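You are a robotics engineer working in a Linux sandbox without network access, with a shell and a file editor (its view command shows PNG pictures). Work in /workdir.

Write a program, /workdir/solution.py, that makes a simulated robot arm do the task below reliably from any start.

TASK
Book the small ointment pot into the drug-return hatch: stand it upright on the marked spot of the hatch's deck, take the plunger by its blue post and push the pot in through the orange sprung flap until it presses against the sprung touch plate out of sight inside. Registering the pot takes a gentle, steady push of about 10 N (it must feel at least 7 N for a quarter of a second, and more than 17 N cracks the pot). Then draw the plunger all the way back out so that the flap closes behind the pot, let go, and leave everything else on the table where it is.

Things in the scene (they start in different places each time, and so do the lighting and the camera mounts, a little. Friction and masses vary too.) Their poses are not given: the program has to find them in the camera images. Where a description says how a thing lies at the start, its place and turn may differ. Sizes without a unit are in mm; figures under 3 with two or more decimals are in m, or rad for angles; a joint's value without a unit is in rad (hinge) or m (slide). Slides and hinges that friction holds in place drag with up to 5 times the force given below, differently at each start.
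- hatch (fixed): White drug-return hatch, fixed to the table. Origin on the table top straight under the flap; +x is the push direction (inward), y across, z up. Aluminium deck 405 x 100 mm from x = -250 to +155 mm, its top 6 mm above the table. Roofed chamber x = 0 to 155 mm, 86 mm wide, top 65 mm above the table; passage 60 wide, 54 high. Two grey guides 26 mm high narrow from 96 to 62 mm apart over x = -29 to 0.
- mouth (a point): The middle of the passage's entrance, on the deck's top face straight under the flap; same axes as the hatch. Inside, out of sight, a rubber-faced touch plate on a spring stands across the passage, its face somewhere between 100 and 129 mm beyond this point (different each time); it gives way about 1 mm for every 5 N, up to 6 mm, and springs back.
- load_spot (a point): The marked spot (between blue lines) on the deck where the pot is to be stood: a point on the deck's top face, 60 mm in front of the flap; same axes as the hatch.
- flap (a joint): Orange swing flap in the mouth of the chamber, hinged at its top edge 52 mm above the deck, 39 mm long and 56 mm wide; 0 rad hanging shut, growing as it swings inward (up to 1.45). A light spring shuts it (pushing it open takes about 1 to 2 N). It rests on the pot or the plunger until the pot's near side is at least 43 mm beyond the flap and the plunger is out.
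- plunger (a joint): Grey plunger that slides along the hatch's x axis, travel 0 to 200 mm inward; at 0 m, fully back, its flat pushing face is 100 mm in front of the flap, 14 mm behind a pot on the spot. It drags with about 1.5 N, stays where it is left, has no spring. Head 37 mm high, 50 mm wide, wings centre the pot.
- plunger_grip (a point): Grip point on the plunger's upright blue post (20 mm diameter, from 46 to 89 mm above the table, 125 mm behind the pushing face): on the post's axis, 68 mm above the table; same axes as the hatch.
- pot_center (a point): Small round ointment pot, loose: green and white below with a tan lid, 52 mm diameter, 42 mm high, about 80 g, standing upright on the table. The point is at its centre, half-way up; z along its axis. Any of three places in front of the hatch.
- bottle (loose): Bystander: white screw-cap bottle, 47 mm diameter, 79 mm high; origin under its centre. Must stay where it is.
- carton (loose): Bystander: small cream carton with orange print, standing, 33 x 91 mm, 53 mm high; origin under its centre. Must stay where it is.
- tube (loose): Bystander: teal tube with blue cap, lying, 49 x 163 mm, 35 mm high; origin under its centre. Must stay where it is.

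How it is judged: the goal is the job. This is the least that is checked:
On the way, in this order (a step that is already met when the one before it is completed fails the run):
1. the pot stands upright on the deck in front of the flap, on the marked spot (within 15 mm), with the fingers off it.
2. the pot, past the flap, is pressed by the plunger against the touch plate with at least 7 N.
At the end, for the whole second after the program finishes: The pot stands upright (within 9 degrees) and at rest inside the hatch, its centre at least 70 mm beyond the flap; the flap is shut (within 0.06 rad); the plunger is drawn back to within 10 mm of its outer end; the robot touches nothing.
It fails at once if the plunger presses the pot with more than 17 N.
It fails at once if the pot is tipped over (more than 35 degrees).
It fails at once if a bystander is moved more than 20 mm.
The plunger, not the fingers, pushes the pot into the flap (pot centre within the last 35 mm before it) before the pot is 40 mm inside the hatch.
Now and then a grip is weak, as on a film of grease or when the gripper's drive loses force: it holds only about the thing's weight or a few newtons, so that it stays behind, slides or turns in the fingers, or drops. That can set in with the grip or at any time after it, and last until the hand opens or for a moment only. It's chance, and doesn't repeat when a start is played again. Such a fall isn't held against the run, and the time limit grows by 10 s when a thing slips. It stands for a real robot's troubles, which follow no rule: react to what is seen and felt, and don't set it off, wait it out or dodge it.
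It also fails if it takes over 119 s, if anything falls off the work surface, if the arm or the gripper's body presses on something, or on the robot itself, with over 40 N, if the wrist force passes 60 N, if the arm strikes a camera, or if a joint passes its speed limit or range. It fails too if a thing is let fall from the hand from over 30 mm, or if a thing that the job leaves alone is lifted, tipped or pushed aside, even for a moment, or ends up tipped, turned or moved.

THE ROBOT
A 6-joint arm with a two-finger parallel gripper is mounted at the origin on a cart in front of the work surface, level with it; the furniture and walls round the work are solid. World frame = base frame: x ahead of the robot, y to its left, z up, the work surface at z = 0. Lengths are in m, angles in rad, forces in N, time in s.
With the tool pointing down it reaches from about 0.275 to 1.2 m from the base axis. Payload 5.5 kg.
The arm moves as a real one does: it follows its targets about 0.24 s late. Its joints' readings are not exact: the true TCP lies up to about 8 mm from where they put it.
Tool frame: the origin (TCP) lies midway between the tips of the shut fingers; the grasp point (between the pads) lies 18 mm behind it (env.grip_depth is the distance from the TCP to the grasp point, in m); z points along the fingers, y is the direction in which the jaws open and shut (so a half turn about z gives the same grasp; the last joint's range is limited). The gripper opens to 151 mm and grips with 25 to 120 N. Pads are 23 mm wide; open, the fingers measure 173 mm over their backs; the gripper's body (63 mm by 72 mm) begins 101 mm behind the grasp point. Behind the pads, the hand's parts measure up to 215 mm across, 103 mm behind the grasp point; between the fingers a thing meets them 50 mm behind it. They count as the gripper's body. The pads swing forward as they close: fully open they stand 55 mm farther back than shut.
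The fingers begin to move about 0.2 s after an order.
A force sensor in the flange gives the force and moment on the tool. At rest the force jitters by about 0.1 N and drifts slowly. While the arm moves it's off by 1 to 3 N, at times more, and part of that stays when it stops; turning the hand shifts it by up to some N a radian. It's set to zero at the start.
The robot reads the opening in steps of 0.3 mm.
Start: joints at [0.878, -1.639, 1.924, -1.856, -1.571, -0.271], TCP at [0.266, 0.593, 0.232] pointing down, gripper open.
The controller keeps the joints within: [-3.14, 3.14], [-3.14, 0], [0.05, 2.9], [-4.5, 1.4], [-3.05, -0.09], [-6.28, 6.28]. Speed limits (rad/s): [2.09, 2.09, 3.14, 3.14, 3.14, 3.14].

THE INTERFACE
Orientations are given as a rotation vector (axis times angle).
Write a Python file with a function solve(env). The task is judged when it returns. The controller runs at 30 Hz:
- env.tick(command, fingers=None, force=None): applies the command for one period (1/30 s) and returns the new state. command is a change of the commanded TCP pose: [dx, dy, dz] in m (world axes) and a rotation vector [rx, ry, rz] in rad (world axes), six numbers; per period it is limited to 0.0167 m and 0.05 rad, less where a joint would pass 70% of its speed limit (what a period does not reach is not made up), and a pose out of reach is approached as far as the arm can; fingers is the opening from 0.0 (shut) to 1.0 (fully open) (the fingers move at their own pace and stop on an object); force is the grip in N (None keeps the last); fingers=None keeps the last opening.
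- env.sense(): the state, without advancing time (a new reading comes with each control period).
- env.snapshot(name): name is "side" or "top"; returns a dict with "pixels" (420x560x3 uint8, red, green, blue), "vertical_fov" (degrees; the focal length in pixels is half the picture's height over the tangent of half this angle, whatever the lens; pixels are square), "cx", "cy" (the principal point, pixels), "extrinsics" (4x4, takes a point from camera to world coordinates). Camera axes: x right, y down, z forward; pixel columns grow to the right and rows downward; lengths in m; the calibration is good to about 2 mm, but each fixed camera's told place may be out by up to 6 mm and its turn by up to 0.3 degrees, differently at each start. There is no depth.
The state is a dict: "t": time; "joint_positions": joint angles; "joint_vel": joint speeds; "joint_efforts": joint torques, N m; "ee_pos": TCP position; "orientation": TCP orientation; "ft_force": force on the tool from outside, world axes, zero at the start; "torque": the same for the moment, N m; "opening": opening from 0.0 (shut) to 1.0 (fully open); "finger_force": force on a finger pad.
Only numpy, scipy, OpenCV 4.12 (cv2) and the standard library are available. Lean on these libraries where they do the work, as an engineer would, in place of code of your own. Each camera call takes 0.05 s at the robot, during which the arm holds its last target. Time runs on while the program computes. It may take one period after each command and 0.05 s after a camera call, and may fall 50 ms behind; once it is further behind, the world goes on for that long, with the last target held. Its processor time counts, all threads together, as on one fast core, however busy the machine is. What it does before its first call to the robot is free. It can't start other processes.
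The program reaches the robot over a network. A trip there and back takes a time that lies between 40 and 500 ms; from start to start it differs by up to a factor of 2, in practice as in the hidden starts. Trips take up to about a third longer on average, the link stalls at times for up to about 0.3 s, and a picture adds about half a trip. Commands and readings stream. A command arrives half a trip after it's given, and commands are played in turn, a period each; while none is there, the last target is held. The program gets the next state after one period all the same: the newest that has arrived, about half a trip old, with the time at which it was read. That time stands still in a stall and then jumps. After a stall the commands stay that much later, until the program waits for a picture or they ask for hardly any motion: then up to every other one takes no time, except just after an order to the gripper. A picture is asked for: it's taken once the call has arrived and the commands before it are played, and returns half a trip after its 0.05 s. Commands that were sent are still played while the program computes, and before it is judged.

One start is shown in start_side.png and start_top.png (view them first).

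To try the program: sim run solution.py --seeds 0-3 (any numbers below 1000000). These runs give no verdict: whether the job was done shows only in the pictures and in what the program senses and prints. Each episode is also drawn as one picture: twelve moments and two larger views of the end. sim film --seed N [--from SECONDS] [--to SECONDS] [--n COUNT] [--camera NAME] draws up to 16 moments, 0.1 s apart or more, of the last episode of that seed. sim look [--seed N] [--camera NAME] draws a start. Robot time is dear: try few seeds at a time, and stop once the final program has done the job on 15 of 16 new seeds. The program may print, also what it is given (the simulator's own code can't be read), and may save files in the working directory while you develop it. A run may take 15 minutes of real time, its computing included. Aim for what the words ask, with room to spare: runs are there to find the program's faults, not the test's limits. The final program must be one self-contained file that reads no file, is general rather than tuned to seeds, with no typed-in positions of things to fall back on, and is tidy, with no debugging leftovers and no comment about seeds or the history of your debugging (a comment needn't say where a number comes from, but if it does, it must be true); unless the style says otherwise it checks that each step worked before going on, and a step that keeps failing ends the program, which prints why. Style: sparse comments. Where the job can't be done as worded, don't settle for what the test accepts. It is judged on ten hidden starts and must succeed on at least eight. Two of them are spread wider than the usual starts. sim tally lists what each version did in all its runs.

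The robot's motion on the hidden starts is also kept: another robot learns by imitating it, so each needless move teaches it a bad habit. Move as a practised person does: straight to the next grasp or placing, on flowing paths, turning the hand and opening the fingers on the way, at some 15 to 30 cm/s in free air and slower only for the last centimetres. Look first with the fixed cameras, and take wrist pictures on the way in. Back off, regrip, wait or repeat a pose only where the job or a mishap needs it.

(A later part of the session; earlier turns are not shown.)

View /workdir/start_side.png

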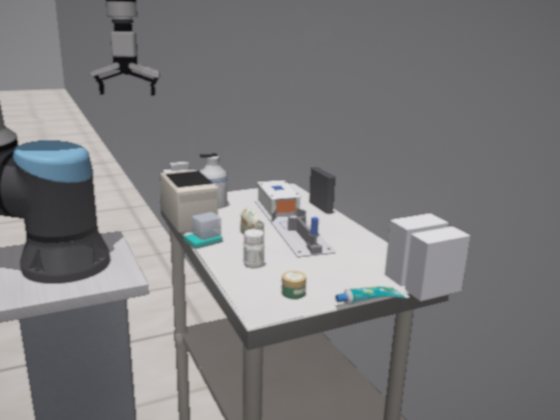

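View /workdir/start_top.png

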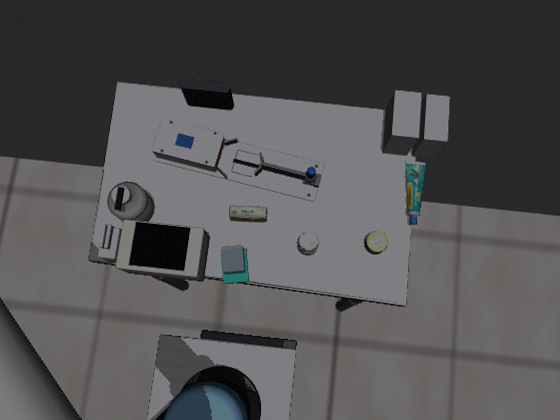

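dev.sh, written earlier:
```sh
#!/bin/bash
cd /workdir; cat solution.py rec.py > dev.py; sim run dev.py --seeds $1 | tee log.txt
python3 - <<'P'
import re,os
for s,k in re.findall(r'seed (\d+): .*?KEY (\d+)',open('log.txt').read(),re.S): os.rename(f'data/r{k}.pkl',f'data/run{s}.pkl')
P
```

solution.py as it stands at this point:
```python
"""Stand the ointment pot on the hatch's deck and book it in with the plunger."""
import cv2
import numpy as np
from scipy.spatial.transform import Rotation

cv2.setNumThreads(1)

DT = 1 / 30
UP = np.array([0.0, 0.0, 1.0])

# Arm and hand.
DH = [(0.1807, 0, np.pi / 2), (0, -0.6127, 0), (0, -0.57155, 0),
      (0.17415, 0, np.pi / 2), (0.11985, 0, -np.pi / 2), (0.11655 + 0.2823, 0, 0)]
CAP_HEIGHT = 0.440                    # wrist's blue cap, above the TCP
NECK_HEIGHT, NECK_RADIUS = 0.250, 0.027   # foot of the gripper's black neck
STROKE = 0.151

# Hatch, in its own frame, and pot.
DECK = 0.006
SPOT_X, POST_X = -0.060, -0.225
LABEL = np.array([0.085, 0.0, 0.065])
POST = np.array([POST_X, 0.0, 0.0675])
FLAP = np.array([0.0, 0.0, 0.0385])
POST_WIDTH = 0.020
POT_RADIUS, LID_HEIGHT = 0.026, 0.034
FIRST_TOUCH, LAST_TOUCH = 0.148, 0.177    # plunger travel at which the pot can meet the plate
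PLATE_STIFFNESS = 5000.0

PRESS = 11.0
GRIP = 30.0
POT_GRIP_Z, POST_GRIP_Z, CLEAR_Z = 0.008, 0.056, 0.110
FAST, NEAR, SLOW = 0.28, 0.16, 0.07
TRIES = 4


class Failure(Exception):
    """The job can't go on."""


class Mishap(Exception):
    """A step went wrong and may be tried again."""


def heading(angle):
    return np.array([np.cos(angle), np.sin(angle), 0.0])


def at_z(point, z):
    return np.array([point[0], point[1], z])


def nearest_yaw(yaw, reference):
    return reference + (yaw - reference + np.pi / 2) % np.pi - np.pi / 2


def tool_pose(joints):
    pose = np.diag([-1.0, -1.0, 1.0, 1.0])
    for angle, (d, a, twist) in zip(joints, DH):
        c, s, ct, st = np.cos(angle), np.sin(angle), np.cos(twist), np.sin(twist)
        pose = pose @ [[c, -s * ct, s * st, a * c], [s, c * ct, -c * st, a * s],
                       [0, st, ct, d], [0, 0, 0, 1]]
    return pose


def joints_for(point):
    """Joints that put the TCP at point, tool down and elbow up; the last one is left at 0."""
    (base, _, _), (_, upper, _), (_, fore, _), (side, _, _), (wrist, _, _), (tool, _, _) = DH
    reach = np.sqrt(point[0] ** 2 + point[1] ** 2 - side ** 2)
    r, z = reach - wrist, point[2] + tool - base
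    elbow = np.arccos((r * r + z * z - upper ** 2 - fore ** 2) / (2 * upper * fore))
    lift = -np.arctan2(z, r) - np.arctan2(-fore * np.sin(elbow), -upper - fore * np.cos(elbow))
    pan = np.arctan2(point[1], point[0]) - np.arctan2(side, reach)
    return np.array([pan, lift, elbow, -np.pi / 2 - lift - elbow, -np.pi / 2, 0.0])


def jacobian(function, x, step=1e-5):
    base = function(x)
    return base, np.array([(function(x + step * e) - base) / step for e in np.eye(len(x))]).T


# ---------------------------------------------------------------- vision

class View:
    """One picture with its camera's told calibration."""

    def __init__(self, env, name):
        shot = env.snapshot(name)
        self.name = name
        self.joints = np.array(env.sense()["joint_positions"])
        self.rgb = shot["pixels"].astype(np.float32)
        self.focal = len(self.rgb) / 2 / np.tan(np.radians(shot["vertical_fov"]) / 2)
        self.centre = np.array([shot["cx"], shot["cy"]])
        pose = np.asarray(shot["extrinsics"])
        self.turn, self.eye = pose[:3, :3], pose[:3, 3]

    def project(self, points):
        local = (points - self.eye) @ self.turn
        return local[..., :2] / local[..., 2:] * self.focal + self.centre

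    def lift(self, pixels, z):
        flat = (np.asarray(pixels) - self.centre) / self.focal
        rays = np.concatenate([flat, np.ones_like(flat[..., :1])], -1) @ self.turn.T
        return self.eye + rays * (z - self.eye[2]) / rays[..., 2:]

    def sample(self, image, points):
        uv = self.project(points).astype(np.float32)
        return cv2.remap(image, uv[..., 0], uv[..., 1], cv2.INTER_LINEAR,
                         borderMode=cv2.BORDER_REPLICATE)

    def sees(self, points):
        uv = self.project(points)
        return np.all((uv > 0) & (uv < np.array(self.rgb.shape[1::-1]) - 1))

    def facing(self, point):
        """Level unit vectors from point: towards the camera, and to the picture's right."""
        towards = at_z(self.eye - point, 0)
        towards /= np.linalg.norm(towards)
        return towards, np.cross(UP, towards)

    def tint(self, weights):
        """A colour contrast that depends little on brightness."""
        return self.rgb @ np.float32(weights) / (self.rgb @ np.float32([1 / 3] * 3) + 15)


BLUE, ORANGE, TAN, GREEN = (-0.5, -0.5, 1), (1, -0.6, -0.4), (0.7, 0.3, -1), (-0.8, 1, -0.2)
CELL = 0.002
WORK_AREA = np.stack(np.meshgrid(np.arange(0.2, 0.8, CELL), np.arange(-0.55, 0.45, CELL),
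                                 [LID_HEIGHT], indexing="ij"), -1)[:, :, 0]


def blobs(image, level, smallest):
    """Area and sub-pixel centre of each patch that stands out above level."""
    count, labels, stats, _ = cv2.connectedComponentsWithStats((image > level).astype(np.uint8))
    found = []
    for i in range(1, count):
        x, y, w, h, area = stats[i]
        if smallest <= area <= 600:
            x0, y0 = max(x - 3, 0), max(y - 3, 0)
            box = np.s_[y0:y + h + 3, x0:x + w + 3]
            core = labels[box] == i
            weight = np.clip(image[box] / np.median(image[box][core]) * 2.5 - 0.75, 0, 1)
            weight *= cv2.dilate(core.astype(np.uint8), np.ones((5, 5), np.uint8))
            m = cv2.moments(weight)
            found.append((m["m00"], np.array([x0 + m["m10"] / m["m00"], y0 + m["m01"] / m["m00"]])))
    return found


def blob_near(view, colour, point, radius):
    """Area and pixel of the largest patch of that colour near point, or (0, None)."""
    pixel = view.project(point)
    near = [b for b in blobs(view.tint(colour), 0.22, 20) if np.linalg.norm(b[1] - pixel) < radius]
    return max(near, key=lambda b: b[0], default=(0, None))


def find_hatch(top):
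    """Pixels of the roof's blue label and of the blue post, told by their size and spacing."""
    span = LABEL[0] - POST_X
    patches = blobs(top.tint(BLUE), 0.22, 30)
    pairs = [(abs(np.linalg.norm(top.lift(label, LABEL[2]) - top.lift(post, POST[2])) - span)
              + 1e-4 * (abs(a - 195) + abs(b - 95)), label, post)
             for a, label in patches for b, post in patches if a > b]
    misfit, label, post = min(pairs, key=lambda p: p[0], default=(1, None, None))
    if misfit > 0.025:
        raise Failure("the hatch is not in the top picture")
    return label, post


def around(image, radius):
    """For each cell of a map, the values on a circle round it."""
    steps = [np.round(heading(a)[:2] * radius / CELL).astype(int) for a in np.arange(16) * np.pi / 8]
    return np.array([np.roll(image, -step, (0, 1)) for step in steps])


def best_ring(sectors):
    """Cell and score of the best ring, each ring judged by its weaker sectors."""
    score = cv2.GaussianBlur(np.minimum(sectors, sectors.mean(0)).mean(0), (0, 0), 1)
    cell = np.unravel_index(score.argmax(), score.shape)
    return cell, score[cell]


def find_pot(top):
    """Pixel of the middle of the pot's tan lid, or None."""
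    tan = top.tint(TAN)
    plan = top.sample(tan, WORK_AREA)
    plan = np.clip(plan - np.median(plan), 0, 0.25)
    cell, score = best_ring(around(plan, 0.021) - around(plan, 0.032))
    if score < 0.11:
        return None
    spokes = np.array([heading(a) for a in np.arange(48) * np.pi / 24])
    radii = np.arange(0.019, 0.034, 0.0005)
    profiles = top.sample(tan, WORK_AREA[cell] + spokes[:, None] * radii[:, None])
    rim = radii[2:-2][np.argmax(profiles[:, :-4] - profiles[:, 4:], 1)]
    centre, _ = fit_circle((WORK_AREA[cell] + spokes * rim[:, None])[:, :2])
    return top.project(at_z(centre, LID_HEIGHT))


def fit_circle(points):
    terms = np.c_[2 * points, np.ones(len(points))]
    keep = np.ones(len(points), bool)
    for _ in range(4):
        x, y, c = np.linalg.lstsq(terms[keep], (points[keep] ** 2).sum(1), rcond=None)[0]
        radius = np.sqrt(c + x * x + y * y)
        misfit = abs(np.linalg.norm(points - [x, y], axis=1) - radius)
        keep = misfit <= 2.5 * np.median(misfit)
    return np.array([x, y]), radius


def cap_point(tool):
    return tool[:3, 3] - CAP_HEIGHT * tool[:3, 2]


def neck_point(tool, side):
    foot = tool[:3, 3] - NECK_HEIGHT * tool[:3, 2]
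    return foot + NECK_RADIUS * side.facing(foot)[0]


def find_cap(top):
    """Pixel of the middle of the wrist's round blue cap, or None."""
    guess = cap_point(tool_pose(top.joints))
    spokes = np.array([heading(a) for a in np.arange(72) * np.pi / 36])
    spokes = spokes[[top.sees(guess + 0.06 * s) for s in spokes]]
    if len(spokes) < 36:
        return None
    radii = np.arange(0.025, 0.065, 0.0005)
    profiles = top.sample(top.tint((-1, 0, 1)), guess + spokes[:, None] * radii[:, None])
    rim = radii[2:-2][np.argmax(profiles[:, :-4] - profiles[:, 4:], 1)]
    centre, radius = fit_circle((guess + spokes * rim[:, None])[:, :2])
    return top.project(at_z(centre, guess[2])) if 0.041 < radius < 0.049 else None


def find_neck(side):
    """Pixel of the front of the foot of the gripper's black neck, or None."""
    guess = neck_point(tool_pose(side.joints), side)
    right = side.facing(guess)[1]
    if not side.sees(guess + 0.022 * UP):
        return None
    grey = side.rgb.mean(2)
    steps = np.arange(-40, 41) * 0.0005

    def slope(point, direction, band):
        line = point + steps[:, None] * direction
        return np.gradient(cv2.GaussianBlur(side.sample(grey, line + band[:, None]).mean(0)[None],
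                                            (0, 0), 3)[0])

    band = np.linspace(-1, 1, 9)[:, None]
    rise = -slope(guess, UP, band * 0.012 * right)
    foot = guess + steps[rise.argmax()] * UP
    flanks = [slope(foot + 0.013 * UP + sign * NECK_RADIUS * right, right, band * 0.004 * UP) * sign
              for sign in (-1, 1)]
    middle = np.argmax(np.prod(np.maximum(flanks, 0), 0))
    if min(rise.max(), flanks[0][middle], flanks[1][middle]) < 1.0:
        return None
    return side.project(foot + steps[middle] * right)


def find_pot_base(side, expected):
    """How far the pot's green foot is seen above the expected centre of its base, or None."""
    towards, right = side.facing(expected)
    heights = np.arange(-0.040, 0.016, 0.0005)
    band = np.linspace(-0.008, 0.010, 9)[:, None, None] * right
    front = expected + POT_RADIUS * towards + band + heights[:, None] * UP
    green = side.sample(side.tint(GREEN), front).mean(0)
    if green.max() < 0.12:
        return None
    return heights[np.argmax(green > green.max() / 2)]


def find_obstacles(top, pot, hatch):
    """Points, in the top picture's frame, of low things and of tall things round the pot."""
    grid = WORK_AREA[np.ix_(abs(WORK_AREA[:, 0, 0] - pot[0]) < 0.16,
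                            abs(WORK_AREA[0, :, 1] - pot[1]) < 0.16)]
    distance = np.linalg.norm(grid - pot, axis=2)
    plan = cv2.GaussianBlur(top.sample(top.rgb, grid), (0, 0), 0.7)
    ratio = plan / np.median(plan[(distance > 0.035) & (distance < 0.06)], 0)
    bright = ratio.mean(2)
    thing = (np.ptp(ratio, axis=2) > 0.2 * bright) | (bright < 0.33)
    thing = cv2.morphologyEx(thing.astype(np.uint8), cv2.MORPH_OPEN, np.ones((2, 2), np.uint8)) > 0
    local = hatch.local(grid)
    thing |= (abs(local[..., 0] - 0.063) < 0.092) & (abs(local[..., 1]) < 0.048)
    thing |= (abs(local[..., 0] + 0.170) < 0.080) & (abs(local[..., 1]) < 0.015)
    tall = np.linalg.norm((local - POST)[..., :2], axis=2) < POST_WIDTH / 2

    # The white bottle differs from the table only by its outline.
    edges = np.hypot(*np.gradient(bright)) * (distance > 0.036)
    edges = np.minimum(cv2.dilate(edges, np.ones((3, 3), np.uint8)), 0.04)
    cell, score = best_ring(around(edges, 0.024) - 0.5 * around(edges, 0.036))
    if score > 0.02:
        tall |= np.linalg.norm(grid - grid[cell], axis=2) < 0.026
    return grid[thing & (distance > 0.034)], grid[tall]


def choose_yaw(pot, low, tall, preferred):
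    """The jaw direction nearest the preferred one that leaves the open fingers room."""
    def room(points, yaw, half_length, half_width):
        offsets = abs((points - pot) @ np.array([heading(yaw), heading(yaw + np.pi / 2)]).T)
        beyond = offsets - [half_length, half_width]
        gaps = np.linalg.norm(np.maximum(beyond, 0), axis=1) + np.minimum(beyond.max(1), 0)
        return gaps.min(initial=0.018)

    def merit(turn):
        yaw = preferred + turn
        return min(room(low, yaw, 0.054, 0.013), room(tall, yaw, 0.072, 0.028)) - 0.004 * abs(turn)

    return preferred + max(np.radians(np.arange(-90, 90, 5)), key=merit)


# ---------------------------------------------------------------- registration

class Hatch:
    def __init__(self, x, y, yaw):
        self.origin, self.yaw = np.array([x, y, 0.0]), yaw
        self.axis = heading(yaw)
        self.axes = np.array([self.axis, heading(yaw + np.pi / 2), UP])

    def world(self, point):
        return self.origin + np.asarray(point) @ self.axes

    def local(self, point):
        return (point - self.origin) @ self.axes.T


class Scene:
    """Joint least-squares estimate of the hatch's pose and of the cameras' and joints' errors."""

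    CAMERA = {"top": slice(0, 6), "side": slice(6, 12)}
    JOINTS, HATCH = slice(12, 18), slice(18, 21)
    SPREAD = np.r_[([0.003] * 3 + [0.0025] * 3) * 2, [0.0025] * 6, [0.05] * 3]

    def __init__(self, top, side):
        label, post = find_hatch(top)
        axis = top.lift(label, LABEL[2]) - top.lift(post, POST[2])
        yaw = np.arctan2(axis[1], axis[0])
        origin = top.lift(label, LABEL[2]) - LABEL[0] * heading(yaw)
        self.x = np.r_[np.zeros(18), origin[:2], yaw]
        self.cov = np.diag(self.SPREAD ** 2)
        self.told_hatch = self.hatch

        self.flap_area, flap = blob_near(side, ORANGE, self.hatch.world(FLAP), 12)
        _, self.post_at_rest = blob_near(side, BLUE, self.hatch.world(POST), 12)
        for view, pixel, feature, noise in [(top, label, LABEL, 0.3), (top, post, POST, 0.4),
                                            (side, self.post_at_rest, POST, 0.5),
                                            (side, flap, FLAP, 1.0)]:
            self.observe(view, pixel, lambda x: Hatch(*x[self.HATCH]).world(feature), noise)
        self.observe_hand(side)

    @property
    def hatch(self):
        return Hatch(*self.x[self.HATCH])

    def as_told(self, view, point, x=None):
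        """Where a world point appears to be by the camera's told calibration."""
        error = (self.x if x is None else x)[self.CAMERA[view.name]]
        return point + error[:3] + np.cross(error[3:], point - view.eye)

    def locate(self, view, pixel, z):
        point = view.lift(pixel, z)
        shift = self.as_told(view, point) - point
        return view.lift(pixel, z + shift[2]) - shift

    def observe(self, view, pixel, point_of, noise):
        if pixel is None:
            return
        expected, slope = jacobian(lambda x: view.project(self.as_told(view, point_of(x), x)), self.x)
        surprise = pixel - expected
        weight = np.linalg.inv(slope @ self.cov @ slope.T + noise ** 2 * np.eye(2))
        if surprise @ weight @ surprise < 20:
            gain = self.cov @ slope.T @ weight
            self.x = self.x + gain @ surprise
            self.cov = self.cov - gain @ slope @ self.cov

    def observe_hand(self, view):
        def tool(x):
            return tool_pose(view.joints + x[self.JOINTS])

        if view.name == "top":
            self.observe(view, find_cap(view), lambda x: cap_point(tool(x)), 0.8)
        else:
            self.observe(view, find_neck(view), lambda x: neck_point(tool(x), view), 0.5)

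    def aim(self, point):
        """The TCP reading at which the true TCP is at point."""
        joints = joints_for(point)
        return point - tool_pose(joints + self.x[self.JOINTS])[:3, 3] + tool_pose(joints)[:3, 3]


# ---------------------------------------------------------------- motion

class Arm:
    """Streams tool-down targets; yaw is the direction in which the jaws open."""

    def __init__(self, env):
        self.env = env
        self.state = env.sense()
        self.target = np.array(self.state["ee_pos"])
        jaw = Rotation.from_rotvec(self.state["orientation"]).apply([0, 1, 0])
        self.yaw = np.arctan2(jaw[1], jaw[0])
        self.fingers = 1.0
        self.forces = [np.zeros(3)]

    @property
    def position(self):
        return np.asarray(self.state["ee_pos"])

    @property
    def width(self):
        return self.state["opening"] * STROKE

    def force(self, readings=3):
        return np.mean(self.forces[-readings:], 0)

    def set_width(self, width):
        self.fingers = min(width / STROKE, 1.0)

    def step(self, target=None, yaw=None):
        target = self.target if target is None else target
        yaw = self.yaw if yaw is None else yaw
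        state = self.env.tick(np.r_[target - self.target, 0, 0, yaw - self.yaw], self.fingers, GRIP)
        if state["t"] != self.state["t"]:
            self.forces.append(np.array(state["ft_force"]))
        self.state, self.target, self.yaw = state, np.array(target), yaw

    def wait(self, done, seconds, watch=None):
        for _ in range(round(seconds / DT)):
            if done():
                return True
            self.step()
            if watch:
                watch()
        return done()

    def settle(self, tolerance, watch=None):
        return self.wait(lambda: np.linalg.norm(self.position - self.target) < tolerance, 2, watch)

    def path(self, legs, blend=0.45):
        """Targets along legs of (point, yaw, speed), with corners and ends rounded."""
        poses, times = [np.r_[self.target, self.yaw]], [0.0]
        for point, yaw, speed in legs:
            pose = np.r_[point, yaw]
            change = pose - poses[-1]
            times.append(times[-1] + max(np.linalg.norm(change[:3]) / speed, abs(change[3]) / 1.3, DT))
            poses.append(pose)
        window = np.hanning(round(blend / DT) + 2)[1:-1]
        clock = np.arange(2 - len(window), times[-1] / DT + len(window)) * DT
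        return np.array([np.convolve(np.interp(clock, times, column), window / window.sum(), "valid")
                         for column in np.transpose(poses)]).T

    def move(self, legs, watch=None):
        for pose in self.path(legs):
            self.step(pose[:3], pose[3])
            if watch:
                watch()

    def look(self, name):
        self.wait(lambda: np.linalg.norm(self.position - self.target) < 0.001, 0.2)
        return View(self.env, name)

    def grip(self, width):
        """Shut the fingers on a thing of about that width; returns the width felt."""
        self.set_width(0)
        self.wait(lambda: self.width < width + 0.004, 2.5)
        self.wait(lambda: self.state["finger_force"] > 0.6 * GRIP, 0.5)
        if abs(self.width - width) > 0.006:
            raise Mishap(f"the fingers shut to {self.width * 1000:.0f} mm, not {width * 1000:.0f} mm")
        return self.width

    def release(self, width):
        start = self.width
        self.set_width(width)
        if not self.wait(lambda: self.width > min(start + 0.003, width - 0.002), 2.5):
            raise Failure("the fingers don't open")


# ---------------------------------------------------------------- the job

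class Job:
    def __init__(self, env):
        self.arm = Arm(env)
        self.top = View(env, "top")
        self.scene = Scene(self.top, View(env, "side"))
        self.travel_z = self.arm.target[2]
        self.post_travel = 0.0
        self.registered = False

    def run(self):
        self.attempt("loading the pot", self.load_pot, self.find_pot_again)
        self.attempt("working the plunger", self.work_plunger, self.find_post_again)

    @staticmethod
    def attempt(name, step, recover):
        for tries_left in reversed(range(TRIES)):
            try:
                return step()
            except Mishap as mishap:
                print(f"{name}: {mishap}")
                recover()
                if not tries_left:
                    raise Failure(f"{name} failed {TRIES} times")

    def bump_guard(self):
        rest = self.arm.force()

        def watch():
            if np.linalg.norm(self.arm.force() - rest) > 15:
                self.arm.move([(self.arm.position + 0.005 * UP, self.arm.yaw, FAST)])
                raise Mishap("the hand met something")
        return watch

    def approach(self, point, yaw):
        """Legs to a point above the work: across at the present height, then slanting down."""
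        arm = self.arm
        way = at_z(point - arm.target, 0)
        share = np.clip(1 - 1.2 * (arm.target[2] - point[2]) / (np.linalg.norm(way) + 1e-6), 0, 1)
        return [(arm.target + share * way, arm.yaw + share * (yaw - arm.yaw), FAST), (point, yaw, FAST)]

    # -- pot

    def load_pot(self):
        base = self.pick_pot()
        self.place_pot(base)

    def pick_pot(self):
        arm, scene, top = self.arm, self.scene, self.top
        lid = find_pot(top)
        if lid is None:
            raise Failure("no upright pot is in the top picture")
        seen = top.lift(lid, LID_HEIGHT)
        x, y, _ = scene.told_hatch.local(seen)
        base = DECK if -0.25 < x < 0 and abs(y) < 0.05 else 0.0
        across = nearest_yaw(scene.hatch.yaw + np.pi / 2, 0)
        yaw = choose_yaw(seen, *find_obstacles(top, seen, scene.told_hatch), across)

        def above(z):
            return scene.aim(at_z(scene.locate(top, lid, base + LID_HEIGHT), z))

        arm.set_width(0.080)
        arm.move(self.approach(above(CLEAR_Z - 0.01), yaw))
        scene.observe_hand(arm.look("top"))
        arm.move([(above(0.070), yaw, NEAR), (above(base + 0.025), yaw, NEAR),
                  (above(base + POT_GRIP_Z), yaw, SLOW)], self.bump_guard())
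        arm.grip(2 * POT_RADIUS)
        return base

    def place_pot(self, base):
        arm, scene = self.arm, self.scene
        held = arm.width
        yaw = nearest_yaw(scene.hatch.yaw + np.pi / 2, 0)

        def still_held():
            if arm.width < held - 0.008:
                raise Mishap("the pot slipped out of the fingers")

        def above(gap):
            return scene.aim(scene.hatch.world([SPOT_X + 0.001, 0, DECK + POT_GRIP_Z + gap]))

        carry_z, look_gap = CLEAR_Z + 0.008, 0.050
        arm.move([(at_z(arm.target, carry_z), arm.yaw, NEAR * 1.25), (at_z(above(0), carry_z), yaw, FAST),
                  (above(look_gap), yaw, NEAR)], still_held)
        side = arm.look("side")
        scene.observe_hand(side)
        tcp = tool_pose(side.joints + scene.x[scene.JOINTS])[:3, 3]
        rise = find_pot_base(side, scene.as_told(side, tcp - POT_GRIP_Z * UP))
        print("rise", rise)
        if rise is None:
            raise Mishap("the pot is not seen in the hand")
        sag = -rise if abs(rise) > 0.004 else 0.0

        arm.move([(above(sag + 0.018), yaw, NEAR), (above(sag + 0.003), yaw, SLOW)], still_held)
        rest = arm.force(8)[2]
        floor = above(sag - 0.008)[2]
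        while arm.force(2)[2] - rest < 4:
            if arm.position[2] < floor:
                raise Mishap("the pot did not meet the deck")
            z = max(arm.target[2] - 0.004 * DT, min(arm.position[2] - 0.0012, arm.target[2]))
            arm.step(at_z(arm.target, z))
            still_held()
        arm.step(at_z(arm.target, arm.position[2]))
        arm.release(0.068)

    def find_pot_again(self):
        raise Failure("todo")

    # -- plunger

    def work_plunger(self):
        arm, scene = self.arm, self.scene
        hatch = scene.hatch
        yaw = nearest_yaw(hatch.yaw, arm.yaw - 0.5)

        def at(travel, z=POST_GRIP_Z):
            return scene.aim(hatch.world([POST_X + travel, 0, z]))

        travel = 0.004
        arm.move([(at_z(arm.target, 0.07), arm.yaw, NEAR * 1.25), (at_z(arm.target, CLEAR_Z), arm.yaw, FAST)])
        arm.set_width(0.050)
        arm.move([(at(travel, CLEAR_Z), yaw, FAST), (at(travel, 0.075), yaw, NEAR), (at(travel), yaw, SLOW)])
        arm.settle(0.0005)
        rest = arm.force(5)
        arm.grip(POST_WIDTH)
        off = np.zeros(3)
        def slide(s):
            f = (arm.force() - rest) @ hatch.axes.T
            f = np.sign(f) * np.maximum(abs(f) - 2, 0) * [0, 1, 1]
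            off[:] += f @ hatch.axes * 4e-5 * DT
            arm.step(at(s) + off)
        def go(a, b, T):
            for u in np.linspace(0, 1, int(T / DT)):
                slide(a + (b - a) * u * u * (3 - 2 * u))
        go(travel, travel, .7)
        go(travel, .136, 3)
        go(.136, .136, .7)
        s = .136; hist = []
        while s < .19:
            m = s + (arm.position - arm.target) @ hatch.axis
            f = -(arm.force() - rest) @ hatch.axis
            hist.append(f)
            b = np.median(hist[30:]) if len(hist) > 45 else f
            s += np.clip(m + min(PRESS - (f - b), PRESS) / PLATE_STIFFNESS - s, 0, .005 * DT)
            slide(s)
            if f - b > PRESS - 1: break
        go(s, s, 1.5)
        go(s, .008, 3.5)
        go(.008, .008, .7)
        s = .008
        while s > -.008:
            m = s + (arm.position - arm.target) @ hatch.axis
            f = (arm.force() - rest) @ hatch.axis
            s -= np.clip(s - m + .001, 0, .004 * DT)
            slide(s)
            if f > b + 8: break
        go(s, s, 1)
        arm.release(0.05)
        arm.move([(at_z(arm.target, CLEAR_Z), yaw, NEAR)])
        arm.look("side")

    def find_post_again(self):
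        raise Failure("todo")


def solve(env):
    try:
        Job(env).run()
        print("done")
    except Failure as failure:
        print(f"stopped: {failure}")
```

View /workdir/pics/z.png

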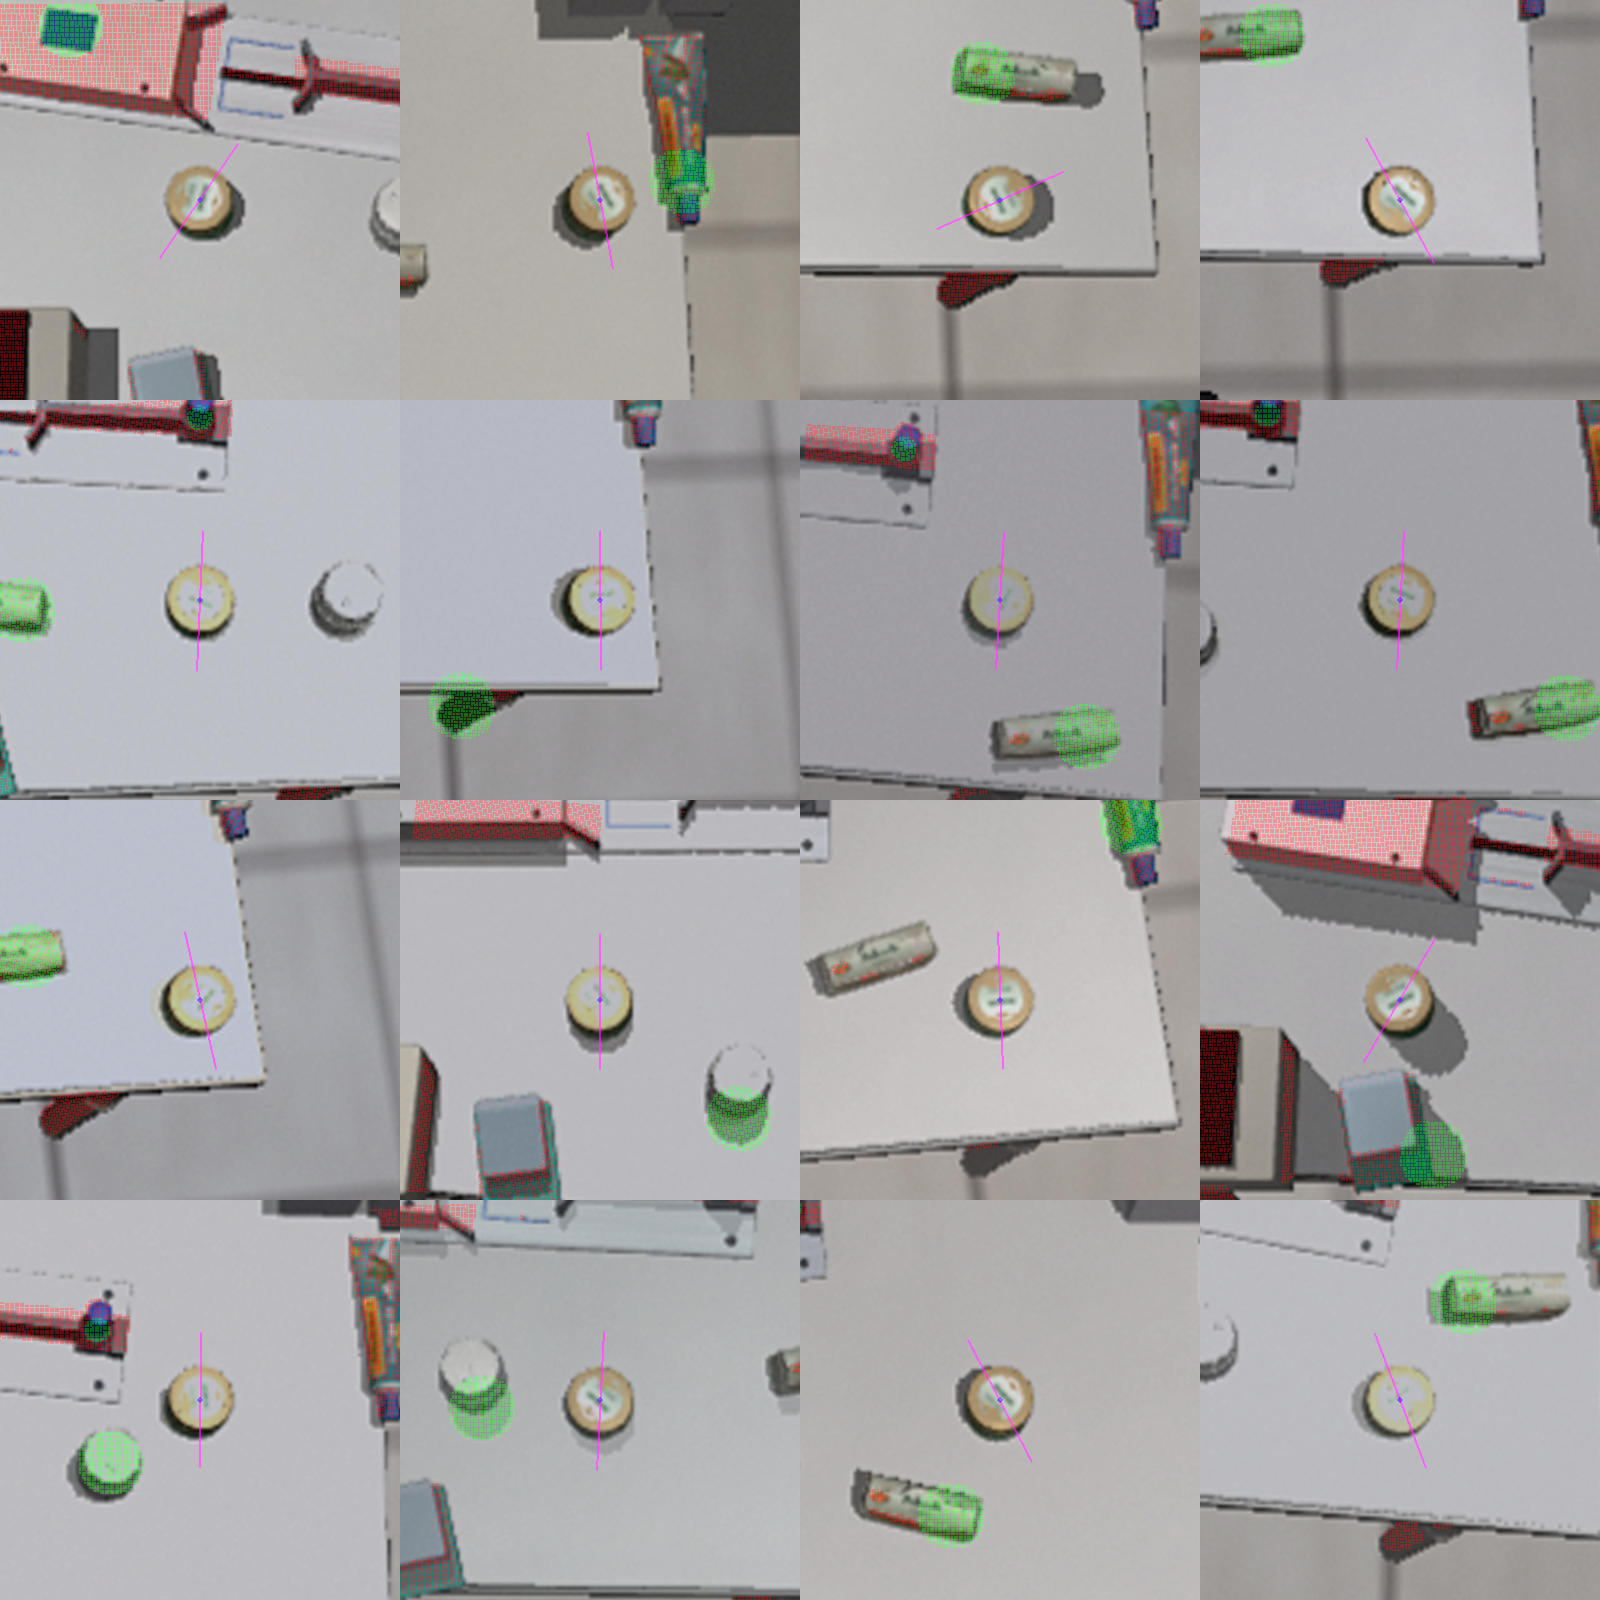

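```bash
cd /workdir; python3 - <<'E'
s=open('solution.py').read()
a=s.index("    thing = (np.ptp(ratio"); b=s.index("def choose_yaw")
s=s[:a]+'''    red, green, blue = cv2.split(ratio)
    thing = (np.ptp(ratio, axis=2) > 0.25 * bright) | (green - blue > 0.05 + 2 * np.maximum(red - green, 0))
    thing = cv2.morphologyEx(thing.astype(np.uint8), cv2.MORPH_OPEN, np.ones((3, 3), np.uint8))
    thing = cv2.morphologyEx(thing, cv2.MORPH_CLOSE, np.ones((7, 7), np.uint8)) > 0
    x, y, _ = np.moveaxis(hatch.local(grid), 2, 0)
    thing |= (abs(x - 0.063) < 0.092) & (abs(y) < 0.048)
    thing |= (abs(x + 0.170) < 0.080) & (abs(y) < 0.015)
    thing |= (abs(x + 0.100) < 0.008) & (abs(y) < 0.025)
    tall = np.hypot(x - POST_X, y) < POST_WIDTH / 2

    # The bottle is a plain white disc that differs from the table only by its outline.
    edges = np.hypot(*np.gradient(bright)) * (distance > 0.032)
    edges = np.minimum(cv2.dilate(edges, np.ones((3, 3), np.uint8)), 0.03)
    white = cv2.erode(((bright > 0.88) & ~thing).astype(np.uint8), np.ones((9, 9), np.uint8))
    cell, score = best_ring(around(edges, 0.022) * white)
    if score > 0.014:
        tall |= np.linalg.norm(grid - grid[cell], axis=2) < 0.026
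    return grid[thing & (distance > 0.036)], grid[tall]


'''+s[b:]
s=s.replace("= 0.250, 0.027","= 0.246, 0.027").replace("CAP_HEIGHT = 0.440","CAP_HEIGHT = 0.436")
open('solution.py','w').write(s)
E
python3 t1.py >/dev/null; ./dev.sh 0-2
```

View /workdir/pics/z.png

```text
seed 0: stopped at 10.62 s: the force at the wrist passed 60 N (10.62 s, 0.1 s of it while the program computed)
  peaks (forces smoothed over 0.04 s; joint_speed as a share of its limit): {'wrist_N': 60.03, 'joint_speed': 0.3}
  printed:
    rise 0.00600000000000004
    KEY 029881
seed 1: stopped at 119.01 s: out of time (119.01 s, 0.05 s of it while the program computed)
  peaks (forces smoothed over 0.04 s; joint_speed as a share of its limit): {'wrist_N': 20.12, 'joint_speed': 0.35}
  printed:
    rise 0.0005000000000000351
    KEY 027643
seed 2: ran (10.22 s, 0.07 s of it while the program computed)
  peaks (forces smoothed over 0.04 s; joint_speed as a share of its limit): {'wrist_N': 9.71, 'joint_speed': 0.46}
  printed:
    loading the pot: the pot slipped out of the fingers
    stopped: todo
    KEY 890362
seed 0 drawn, picture: /workdir/pics/film_26_0.png
seed 1 drawn, picture: /workdir/pics/film_26_1.png
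seed 2 drawn, picture: /workdir/pics/film_26_2.png
3 run
```

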